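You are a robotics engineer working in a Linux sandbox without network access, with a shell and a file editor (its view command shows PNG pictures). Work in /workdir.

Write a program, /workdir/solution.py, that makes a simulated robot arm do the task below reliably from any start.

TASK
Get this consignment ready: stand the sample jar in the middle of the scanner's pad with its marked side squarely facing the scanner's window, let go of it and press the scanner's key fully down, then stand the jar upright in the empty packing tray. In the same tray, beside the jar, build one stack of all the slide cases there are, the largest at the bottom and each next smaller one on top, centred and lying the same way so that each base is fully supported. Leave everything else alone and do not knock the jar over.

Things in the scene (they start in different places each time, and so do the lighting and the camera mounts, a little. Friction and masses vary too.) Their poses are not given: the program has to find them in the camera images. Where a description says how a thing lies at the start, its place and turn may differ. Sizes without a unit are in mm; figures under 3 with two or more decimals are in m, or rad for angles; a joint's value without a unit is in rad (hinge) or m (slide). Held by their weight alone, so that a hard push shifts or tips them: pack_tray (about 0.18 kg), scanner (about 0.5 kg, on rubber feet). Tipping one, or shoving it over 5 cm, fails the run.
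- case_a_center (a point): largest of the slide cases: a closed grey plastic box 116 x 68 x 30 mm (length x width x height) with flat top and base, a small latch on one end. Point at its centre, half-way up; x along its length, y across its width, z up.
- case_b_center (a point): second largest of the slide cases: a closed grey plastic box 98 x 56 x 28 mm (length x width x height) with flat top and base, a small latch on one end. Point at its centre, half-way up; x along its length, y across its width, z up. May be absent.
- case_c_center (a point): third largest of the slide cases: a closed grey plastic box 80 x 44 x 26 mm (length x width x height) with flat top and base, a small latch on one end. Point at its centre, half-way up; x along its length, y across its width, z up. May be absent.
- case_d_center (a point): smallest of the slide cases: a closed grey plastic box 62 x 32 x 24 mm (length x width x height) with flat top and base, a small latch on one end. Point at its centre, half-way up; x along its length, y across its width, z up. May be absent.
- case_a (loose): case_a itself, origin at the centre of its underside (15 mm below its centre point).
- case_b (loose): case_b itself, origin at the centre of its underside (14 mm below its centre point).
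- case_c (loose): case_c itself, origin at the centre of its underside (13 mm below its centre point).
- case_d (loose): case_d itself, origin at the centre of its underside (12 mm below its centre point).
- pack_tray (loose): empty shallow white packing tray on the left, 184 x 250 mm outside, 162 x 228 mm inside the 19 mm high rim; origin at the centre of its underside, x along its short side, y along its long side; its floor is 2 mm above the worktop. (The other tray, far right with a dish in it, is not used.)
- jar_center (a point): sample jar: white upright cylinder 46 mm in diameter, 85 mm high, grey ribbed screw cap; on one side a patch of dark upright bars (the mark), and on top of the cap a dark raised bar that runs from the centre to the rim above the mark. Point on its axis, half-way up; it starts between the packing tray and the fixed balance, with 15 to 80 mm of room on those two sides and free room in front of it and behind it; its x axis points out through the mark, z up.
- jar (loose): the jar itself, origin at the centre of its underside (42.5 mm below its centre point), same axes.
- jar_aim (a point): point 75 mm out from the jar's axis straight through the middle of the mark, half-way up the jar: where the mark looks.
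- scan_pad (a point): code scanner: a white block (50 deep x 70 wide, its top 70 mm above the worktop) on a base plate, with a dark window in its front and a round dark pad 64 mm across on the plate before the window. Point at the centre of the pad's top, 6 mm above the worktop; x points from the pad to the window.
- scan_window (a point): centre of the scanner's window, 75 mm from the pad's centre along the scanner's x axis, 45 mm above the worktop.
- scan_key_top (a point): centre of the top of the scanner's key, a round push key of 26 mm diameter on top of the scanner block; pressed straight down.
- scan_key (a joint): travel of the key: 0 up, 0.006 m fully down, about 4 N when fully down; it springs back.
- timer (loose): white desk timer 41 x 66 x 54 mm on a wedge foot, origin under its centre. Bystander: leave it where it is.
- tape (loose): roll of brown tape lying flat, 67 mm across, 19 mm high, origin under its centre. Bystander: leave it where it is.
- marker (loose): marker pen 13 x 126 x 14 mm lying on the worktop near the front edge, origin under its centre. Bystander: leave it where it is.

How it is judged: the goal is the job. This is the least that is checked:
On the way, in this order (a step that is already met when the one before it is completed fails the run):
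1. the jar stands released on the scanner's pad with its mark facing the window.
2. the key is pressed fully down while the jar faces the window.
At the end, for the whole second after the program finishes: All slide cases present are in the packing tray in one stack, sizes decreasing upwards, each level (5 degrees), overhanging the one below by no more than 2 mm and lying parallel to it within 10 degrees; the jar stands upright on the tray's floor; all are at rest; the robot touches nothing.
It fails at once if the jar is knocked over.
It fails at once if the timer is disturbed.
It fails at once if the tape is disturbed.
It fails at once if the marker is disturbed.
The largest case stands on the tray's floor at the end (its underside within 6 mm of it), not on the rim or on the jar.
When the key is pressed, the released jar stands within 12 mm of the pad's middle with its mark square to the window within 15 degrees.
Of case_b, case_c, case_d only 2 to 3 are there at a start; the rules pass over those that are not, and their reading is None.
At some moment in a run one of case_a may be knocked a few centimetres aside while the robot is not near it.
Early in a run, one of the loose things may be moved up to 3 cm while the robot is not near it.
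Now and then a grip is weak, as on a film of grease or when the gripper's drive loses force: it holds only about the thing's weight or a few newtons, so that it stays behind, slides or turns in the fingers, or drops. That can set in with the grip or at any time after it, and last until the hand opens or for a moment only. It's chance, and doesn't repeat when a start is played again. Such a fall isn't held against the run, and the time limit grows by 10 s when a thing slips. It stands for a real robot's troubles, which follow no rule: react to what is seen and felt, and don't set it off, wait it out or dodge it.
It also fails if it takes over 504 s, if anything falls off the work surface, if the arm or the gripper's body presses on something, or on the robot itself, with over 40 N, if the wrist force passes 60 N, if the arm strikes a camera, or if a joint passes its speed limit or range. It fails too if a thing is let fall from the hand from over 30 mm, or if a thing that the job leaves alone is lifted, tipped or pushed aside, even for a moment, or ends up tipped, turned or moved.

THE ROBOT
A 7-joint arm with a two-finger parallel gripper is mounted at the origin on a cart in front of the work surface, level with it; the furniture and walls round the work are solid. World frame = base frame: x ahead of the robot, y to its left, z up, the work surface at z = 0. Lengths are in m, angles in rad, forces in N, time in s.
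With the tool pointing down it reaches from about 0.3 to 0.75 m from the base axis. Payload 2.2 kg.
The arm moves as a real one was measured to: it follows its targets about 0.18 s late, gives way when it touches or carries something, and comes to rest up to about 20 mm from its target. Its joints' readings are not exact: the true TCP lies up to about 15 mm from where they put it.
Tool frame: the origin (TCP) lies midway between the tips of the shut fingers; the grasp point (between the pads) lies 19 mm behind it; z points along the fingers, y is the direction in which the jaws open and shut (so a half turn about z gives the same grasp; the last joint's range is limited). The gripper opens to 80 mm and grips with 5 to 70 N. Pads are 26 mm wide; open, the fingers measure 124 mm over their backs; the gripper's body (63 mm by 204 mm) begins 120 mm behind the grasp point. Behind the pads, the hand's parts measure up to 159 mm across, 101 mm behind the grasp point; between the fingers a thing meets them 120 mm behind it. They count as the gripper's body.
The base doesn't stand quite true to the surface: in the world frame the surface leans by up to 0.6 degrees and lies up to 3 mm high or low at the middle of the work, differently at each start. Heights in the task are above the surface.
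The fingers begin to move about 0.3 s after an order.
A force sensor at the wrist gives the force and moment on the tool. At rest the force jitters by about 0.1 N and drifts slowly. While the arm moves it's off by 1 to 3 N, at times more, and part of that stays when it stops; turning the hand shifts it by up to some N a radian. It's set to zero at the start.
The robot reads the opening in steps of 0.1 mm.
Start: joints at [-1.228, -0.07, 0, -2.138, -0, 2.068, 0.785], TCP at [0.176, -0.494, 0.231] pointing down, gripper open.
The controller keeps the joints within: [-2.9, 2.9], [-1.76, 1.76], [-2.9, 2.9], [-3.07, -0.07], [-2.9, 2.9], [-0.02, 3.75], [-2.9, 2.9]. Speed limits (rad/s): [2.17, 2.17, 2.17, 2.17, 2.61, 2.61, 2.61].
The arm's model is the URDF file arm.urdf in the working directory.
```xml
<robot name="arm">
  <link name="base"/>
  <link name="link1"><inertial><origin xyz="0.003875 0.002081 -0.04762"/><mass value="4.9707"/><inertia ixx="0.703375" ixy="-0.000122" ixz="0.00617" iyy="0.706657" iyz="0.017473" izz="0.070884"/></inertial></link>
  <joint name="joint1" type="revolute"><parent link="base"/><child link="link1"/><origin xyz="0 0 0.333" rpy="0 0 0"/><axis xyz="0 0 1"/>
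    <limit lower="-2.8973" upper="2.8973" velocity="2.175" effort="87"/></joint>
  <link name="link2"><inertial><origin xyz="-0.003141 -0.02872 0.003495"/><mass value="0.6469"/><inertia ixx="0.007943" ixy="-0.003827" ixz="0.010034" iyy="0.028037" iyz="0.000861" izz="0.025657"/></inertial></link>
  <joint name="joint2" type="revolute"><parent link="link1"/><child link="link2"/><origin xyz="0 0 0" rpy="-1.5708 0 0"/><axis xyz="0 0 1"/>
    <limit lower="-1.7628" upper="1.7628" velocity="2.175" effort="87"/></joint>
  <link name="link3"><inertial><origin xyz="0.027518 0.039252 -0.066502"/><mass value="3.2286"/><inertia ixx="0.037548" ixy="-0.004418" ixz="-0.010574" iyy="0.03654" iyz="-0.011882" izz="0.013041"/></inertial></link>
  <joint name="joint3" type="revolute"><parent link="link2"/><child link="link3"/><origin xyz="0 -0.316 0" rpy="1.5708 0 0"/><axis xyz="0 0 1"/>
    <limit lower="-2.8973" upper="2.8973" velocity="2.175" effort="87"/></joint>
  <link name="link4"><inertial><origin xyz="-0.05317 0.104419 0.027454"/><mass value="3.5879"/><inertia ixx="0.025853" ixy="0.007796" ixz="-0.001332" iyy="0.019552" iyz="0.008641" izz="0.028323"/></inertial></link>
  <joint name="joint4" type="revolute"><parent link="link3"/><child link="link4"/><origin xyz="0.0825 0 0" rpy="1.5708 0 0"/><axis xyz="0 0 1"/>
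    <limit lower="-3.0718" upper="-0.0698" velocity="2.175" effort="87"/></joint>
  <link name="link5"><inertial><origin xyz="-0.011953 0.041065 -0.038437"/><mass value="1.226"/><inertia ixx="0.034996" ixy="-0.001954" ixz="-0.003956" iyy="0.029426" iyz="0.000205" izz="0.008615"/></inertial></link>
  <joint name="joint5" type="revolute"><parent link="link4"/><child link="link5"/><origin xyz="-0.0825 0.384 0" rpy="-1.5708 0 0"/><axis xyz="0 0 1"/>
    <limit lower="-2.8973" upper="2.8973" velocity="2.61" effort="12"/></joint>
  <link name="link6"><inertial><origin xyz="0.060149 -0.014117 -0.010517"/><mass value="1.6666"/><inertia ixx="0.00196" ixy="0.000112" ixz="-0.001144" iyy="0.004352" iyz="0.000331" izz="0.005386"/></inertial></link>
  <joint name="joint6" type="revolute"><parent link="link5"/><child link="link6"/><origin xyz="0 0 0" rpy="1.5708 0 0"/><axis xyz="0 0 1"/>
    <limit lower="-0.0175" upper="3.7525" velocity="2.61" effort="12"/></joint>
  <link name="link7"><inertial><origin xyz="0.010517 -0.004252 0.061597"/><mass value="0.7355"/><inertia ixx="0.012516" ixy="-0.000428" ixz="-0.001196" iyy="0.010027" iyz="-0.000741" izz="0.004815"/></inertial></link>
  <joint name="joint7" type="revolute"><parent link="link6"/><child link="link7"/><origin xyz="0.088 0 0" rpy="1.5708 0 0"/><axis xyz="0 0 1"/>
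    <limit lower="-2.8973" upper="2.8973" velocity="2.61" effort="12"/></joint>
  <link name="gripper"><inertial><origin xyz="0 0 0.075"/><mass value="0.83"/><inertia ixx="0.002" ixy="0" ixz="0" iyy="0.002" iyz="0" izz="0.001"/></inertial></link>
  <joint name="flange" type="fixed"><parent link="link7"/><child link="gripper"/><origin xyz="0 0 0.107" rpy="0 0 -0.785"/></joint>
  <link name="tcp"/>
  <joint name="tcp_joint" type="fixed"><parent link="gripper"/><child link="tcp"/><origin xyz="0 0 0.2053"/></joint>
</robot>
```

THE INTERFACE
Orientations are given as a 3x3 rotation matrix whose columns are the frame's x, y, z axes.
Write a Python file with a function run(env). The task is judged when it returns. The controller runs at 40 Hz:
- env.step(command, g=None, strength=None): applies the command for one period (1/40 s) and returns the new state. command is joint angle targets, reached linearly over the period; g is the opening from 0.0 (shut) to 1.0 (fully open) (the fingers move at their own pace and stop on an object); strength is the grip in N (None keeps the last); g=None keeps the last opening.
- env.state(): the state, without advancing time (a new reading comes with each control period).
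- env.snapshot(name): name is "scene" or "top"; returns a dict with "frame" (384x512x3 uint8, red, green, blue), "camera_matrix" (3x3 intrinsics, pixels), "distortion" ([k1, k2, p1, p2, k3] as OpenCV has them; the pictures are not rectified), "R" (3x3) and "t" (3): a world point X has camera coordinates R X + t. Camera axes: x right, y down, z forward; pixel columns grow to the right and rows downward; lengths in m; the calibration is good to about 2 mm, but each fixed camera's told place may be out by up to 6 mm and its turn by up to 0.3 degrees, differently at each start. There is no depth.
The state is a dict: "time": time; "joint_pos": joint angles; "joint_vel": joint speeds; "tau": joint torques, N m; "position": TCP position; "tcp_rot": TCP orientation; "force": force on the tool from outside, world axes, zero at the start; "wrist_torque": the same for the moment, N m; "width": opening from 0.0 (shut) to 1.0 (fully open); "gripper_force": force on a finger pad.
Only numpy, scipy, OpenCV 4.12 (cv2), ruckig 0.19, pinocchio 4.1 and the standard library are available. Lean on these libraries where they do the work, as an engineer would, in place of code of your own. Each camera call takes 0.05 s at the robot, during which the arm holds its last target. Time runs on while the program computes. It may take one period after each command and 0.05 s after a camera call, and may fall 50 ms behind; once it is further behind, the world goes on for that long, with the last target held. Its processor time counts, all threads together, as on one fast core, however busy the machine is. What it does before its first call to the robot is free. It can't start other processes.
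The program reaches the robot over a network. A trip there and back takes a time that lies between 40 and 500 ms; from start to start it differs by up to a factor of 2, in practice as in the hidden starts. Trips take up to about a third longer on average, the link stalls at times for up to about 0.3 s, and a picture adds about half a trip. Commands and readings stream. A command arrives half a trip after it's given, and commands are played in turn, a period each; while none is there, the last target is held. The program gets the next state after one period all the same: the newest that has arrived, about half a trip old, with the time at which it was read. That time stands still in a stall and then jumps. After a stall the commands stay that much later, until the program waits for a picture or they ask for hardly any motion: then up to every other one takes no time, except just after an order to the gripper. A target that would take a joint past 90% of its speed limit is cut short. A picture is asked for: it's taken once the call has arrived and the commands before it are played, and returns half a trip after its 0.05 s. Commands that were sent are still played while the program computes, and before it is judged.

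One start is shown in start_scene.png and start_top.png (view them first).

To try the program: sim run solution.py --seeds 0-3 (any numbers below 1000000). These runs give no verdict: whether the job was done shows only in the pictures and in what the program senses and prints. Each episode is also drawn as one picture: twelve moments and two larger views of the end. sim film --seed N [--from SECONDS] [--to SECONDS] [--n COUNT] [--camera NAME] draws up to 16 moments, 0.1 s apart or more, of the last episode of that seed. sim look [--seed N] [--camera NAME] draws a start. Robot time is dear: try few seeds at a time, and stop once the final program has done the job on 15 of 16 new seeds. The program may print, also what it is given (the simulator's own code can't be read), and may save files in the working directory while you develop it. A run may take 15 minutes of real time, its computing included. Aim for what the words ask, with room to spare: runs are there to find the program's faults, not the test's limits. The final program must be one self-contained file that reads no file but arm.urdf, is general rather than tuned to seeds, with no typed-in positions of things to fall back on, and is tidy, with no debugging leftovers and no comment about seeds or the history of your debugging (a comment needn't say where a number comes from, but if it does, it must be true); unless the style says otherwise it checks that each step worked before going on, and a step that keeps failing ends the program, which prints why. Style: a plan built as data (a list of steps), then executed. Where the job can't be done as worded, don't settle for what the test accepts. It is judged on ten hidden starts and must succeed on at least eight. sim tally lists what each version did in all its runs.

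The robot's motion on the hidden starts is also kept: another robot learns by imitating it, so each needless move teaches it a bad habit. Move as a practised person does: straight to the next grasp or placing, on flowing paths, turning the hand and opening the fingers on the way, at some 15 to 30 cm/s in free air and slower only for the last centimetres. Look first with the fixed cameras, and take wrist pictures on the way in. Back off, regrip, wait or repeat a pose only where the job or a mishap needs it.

```bash
cd /workdir; ls -la; sim --help; nproc; python3 --version
```

View /workdir/start_scene.png

View /workdir/start_top.png

```text
total 644
drwxr-xr-x  3 agent agent   4096 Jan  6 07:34 .
drwxr-xr-x 23 root  root    4096 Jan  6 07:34 ..
-rw-r--r--  1 agent agent   3568 Jan  1  1970 arm.urdf
drwxr-xr-x  2 agent agent   4096 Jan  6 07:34 pics
-rw-r--r--  1 agent agent 347093 Jan  1  1970 start_scene.png
-rw-r--r--  1 agent agent 292127 Jan  1  1970 start_top.png
usage: sim [-h] {run,look,film,tally} ...

positional arguments:
  {run,look,film,tally}

options:
  -h, --help            show this help message and exit
4
Python 3.13.15
```

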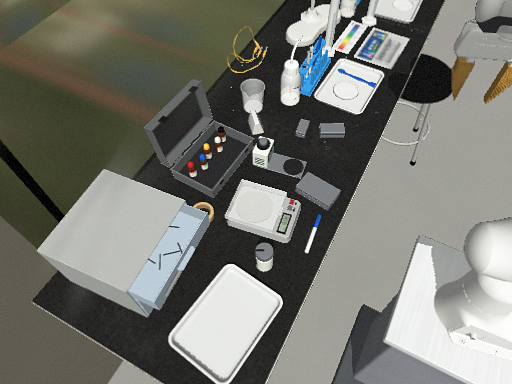

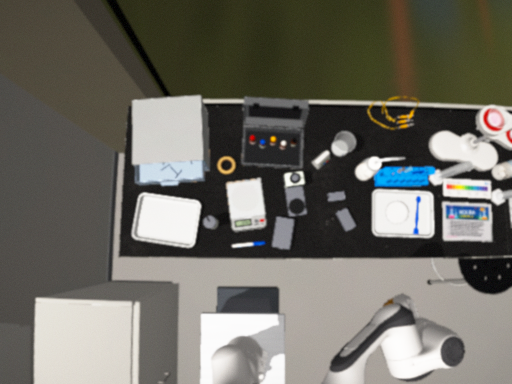

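```bash
cd /workdir; sim run --help; sim look --help; sim film --help; sim tally --help; ls pics; cat arm.urdf | head -5; python3 -c "import cv2,scipy,ruckig,pinocchio;print(cv2.__version__,scipy.__version__)"; python3 -c "import matplotlib"; pip list 2>/dev/null
```

```bash
cd /workdir; time sim look --seed 1; ls pics
```

```text
usage: sim run [-h] [--seeds SEEDS] [--film] program

positional arguments:
  program

options:
  -h, --help     show this help message and exit
  --seeds SEEDS
  --film
usage: sim look [-h] [--seed SEED] [--camera CAMERA]

options:
  -h, --help       show this help message and exit
  --seed SEED
  --camera CAMERA
usage: sim film [-h] [--seed SEED] [--from START] [--to STOP] [--n N]
                [--camera CAMERA]

options:
  -h, --help       show this help message and exit
  --seed SEED
  --from START
  --to STOP
  --n N
  --camera CAMERA
usage: sim tally [-h] [program]

positional arguments:
  program

options:
  -h, --help  show this help message and exit
<robot name="arm">
  <link name="base"/>
  <link name="link1"><inertial><origin xyz="0.003875 0.002081 -0.04762"/><mass value="4.9707"/><inertia ixx="0.703375" ixy="-0.000122" ixz="0.00617" iyy="0.706657" iyz="0.017473" izz="0.070884"/></inertial></link>
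  <joint name="joint1" type="revolute"><parent link="base"/><child link="link1"/><origin xyz="0 0 0.333" rpy="0 0 0"/><axis xyz="0 0 1"/>
    <limit lower="-2.8973" upper="2.8973" velocity="2.175" effort="87"/></joint>
4.12.0 1.16.1
Traceback (most recent call last):
  File "<string>", line 1, in <module>
    import matplotlib
ModuleNotFoundError: No module named 'matplotlib'
```

```text
picture: /workdir/pics/look_1.png
look_1.png

real	0m3.599s
user	0m0.021s
sys	0m0.012s
```

View /workdir/pics/look_1.png

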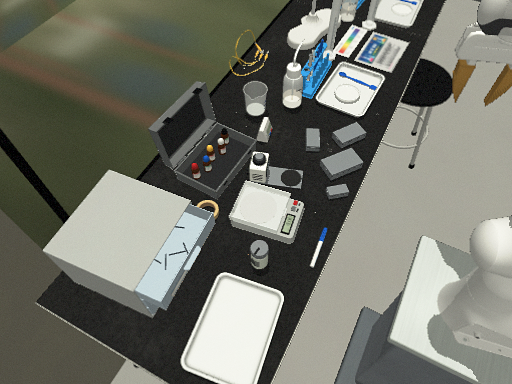

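```bash
cd /workdir; mkdir -p dev data; cat > dev/grab.py <<'E'
import numpy as np, pickle, time, os
def run(env):
    s=env.state()
    d={'state':s,'snaps':[]}
    for i in range(2):
        for n in ('scene','top'):
            d['snaps'].append((n,env.snapshot(n)))
            print(n, env.state()['time'])
    k=len(os.listdir('/workdir/data'))
    pickle.dump(d,open('/workdir/data/g_%d.pkl'%time.time_ns(),'wb'))
    print(s)
    for n,x in d['snaps'][:2]:
        print(n,{k:v for k,v in x.items() if k!='frame'}, -np.array(x['R']).T@x['t'])
E
time sim run dev/grab.py --seeds 0-1; ls data pics
```

```text
seed 0: ran (3.52 s)
  peaks (forces smoothed over 0.04 s; joint_speed as a share of its limit): {'wrist_N': 0.04, 'joint_speed': 0.0}
  printed:
    scene 0.3833
    top 0.975
    scene 1.4833
    top 2.0583
    {'time': 0.0, 'joint_pos': array([-1.22800097e+00, -6.30889803e-02,  2.10827727e-06, -2.13726404e+00,
           -2.29002996e-07,  2.06800661e+00,  7.85002164e-01]), 'joint_vel': array([-0.00183135, -0.00039582, -0.00159754,  0.00012681,  0.00093918,
            0.00268544,  0.00010337]), 'tau': array([ -0.05922494, -28.97590649,  -0.09596553,  23.18517876,
             0.5567872 ,   2.54525732,  -0.0546655 ]), 'position': array([ 0.17634681, -0.49412455,  0.22776539]), 'tcp_rot': array([[ 3.36114773e-01, -9.41818751e-01, -2.07366134e-03],
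           [-9.41800833e-01, -3.36121170e-01,  5.80941174e-03],
           [-6.16841438e-03,  3.46864176e-07, -9.99980975e-01]]), 'force': array([0., 0., 0.]), 'wrist_torque': array([-0.00140651, -0.00090978, -0.00211562]), 'gripper_force': 0.0, 'width': 1.000695652173913}
    scene {'camera_matrix': array([[392.55649026,   0.        , 258.35904411],
           [  0.        , 392.55649026, 189.51654489],
           [  0.        ,   0.        ,   1.        ]]), 'distortion': array([0.01058226, 0.        , 0.        , 0.        , 0.        ]), 'R': array([[-0.91518719, -0.40272425, -0.01567085],
           [-0.32525306,  0.76097824, -0.56135779],
           [ 0.23799757, -0.50865047, -0.82742484]]), 't': array([0.49358427, 0.2771366 , 0.99881523])} [0.30414593 0.49593126 0.9897522 ]
    top {'camera_matrix': array([[362.70266814,   0.        , 260.03871202],
           [  0.        , 362.70266814, 193.53371802],
           [  0.        ,   0.        ,   1.        ]]), 'distortion': array([-0.10590114,  0.        ,  0.        ,  0.        ,  0.        ]), 'R': array([[ 0.00264198, -0.9999902 , -0.00355268],
           [-0.99138065, -0.00215384, -0.13099528],
           [ 0.13098635,  0.00386815, -0.99137663]]), 't': array([-0.0337513 ,  0.60456819,  1.32115736])} [ 0.4263928  -0.03755926  1.3888402 ]
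seed 1: ran (3.44 s)
  peaks (forces smoothed over 0.04 s; joint_speed as a share of its limit): {'wrist_N': 0.05, 'joint_speed': 0.0}
  printed:
    scene 0.375
    top 0.8917
    scene 1.4
    top 1.925
    {'time': 0.0, 'joint_pos': array([-1.22799971e+00, -6.30966135e-02,  2.46102517e-07, -2.13726709e+00,
            4.20625251e-07,  2.06800756e+00,  7.84999424e-01]), 'joint_vel': array([-0.00145051, -0.00026966,  0.00188734,  0.0011611 ,  0.00083469,
            0.000744  ,  0.00078657]), 'tau': array([  0.21973763, -29.0412933 ,   0.19859885,  23.17631085,
             0.57268232,   2.54252188,  -0.05547979]), 'position': array([ 0.1763466 , -0.49412442,  0.22776807]), 'tcp_rot': array([[ 3.36116511e-01, -9.41818136e-01, -2.07114652e-03],
           [-9.41800250e-01, -3.36122892e-01,  5.80442416e-03],
           [-6.16287171e-03, -3.56484660e-07, -9.99981009e-01]]), 'force': array([0., 0., 0.]), 'wrist_torque': array([ 0.00208771, -0.00477659,  0.0014132 ]), 'gripper_force': 0.0, 'width': 1.000695652173913}
    scene {'camera_matrix': array([[392.55649026,   0.        , 258.35904411],
           [  0.        , 392.55649026, 189.51654489],
           [  0.        ,   0.        ,   1.        ]]), 'distortion': array([0.01058226, 0.        , 0.        , 0.        , 0.        ]), 'R': array([[-0.88691595, -0.46191346,  0.00400744],
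           [-0.38423192,  0.73288921, -0.56146169],
           [ 0.2564097 , -0.49950912, -0.82749303]]), 't': array([0.52759429, 0.29973401, 0.99362797])} [0.32832332 0.52035731 0.98839508]
    top {'camera_matrix': array([[362.70266814,   0.        , 260.03871202],
           [  0.        , 362.70266814, 193.53371802],
           [  0.        ,   0.        ,   1.        ]]), 'distortion': array([-0.10590114,  0.        ,  0.        ,  0.        ,  0.        ]), 'R': array([[-0.01917071, -0.99980219,  0.00529823],
           [-0.99495402,  0.01855524, -0.09860119],
           [ 0.09848338, -0.00716175, -0.99511293]]), 't': array([-0.0386964 ,  0.57224319,  1.33261994])} [ 0.43737292 -0.03976296  1.38273621]
2 run
data:
g_1799220892793370067.pkl
g_1799220893633883888.pkl

pics:
look_1.png

real	0m5.431s
user	0m0.030s
sys	0m0.008s
```

```bash
cd /workdir; rm data/*; cat > dev/grab.py <<'E'
import numpy as np, pickle
def run(env):
    d={'state':env.state(),'snaps':[(n,env.snapshot(n)) for n in ('scene','top')]}
    pickle.dump(d,open('/workdir/data/last.pkl','wb'))
E
for s in $(seq 0 23); do sim run dev/grab.py --seeds $s | head -1; mv data/last.pkl data/s$s.pkl; done
cat > dev/common.py <<'E'
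import numpy as np, pickle, cv2
def load(s): return dict(pickle.load(open(f'/workdir/data/s{s}.pkl','rb'))['snaps'])
def proj(c,P):
    P=np.asarray(P,float).reshape(-1,3)
    return cv2.projectPoints(P,cv2.Rodrigues(np.array(c['R']))[0],np.array(c['t']),c['camera_matrix'],c['distortion'])[0].reshape(-1,2)
def ortho(c,z,x0=0.25,x1=0.8,y0=-0.5,y1=0.55,res=0.001):
    xs=np.arange(x1,x0,-res); ys=np.arange(y1,y0,-res)
    X,Y=np.meshgrid(xs,ys,indexing='ij')
    uv=proj(c,np.stack([X,Y,np.full_like(X,z)],-1)).reshape(*X.shape,2).astype(np.float32)
    return cv2.remap(c['frame'],uv[...,0],uv[...,1],cv2.INTER_CUBIC)
def save(p,im): cv2.imwrite(p,im[...,::-1])
E
python3 - <<'E'
import sys; sys.path.insert(0,'dev')
from common import *
for k in range(2):
    ims=[ortho(load(s)['top'],0.02,res=0.0017) for s in range(12*k,12*k+12)]
    save(f'pics/m{k}.png',np.vstack([np.hstack(ims[i*3:i*3+3]) for i in range(4)]))
E
```

```text
seed 0: ran (2.43 s)
seed 1: ran (2.39 s)
seed 2: ran (2.28 s)
seed 3: ran (2.68 s)
seed 4: ran (2.67 s)
seed 5: ran (3.01 s)
seed 6: ran (2.34 s)
seed 7: ran (2.67 s)
seed 8: ran (2.78 s)
seed 9: ran (2.35 s)
seed 10: ran (2.42 s)
seed 11: ran (2.61 s)
seed 12: ran (2.62 s)
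seed 13: ran (2.7 s)
seed 14: ran (2.94 s)
seed 15: ran (2.47 s)
seed 16: ran (2.34 s)
seed 17: ran (2.82 s)
seed 18: ran (2.59 s)
seed 19: ran (2.56 s)
seed 20: ran (2.96 s)
seed 21: ran (2.69 s)
seed 22: ran (2.65 s)
seed 23: ran (2.29 s)
```

View /workdir/pics/m0.png

View /workdir/pics/m1.png

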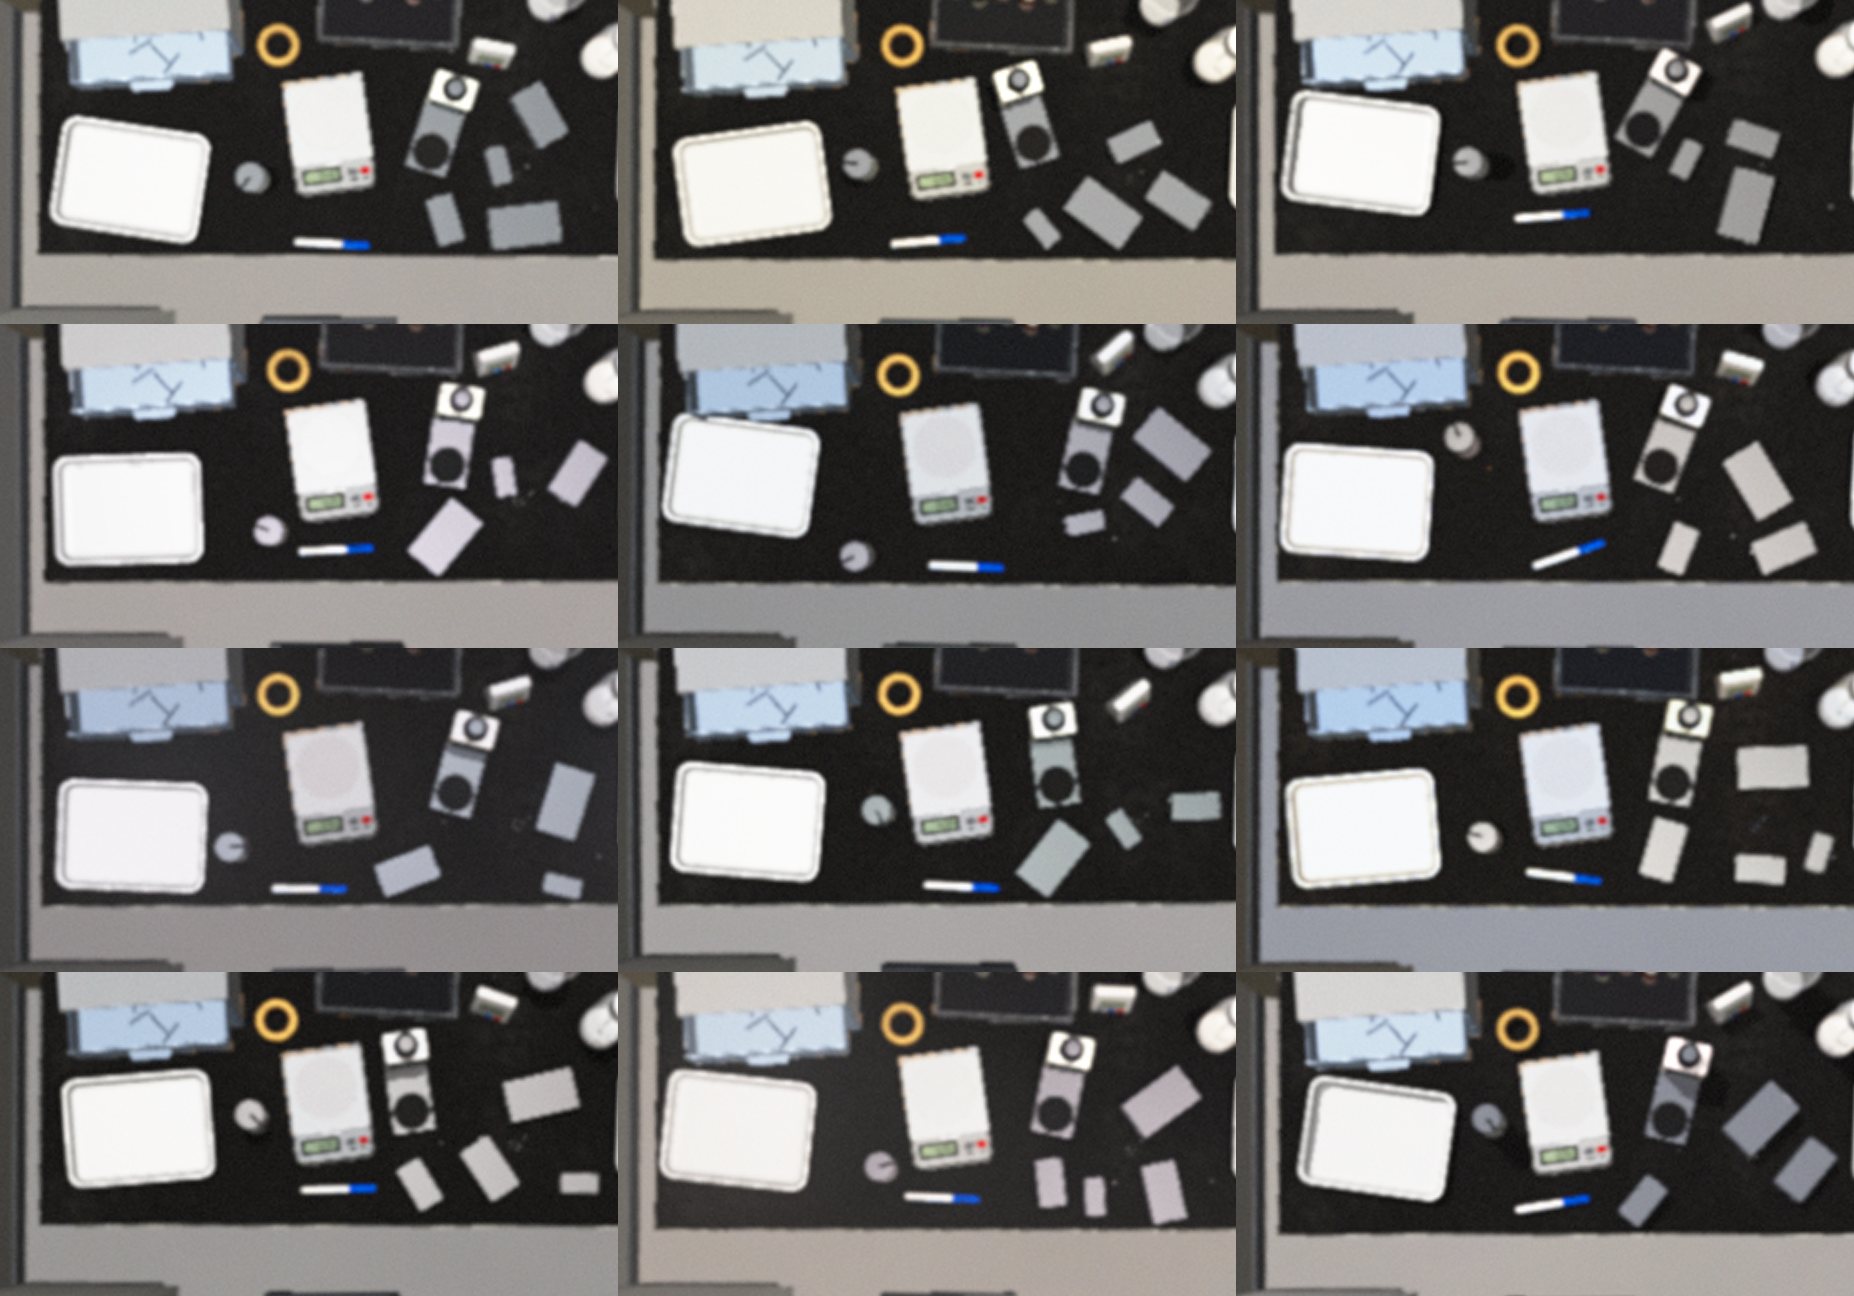

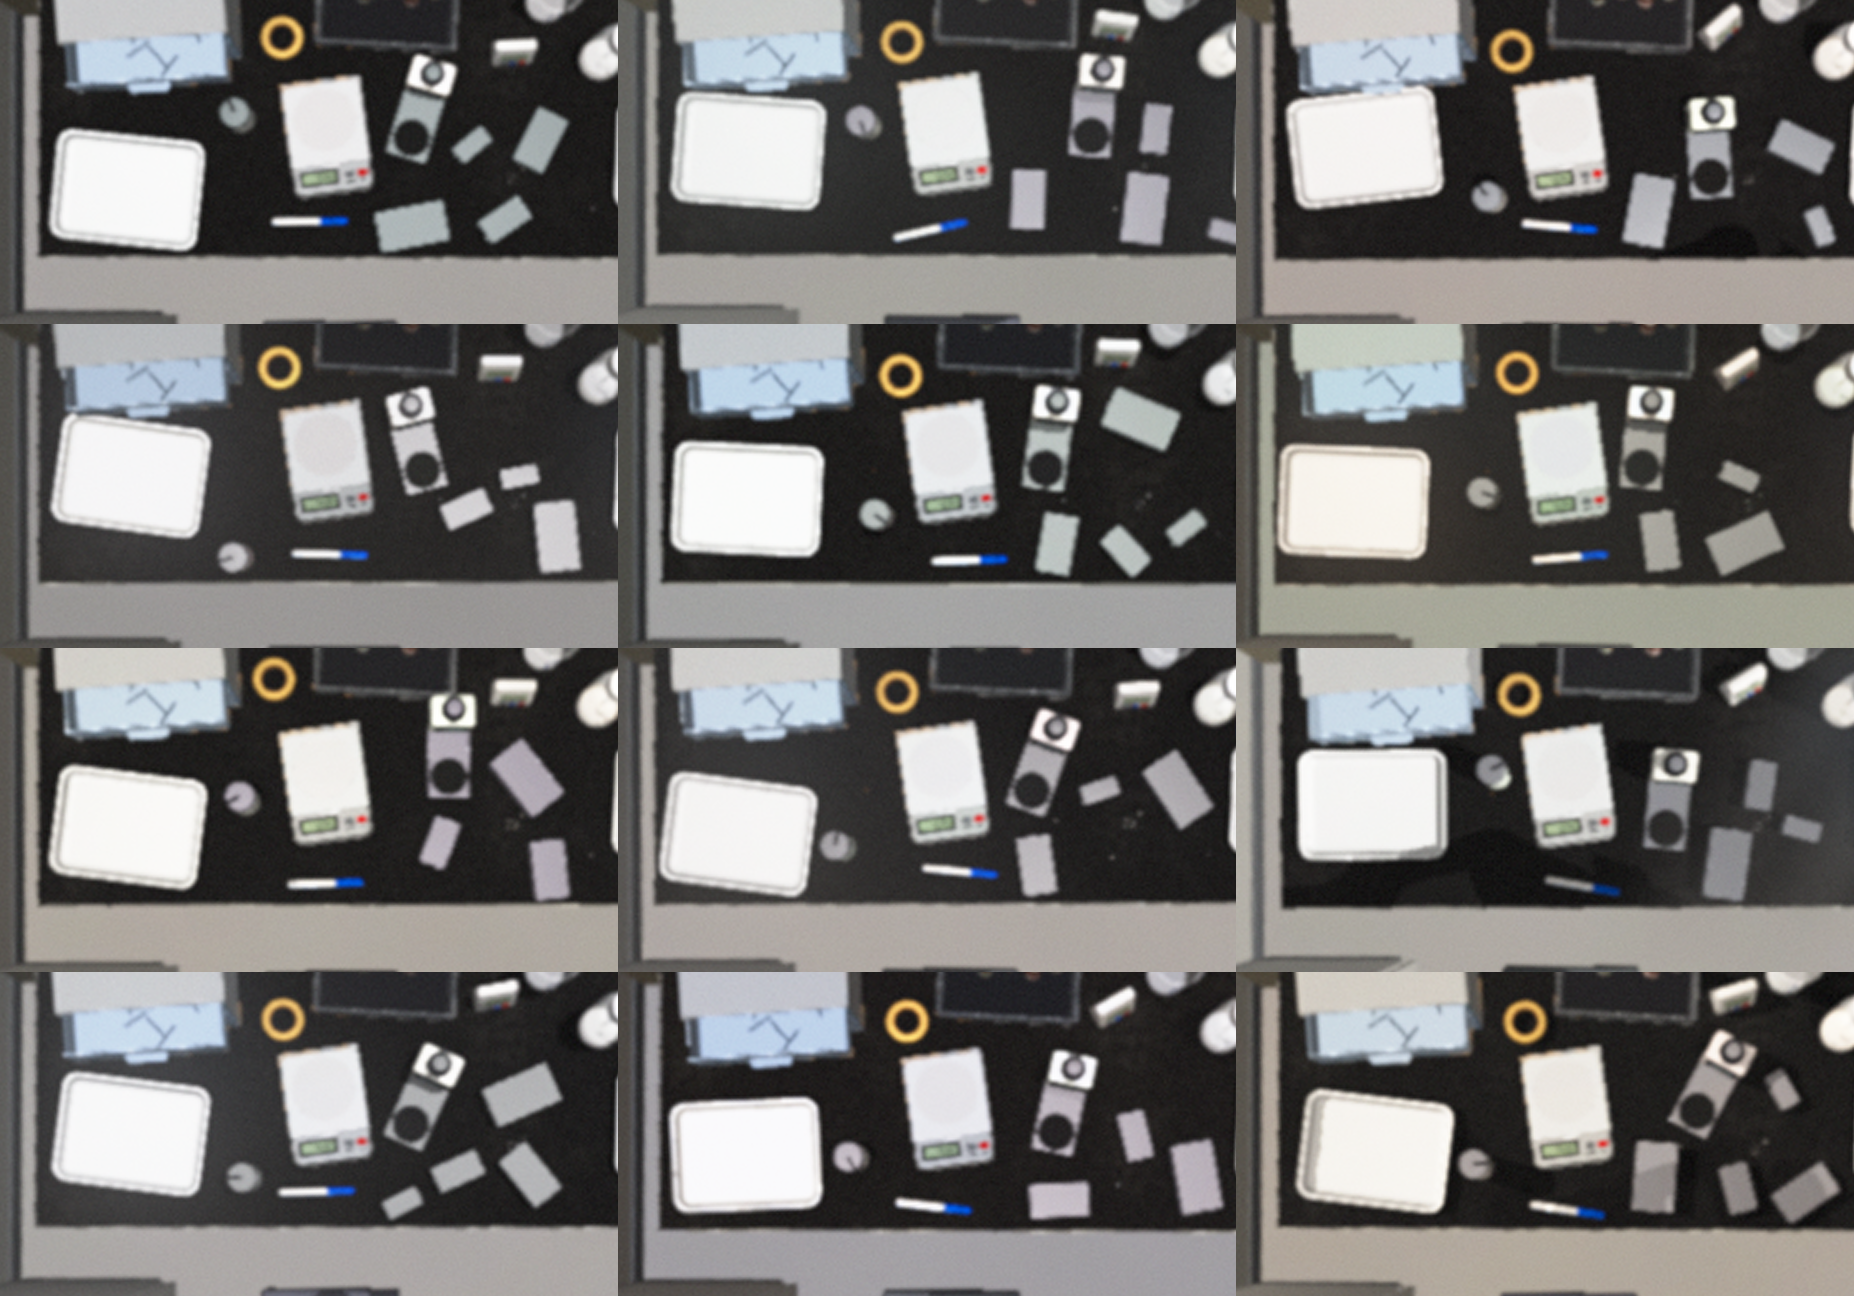

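```bash
cd /workdir; python3 - <<'E'
import sys; sys.path.insert(0,'dev')
from common import *
ims=[cv2.resize(load(s)['scene']['frame'][90:384,160:400],None,fx=2.5,fy=2.5,interpolation=cv2.INTER_CUBIC) for s in (0,5,11,13,20,23)]
save('pics/a.png',np.vstack([np.hstack(ims[:3]),np.hstack(ims[3:])]))
save('pics/b.png',cv2.resize(load(0)['scene']['frame'],None,fx=3.5,fy=3.5,interpolation=cv2.INTER_CUBIC))
E
```

View /workdir/pics/a.png

View /workdir/pics/b.png

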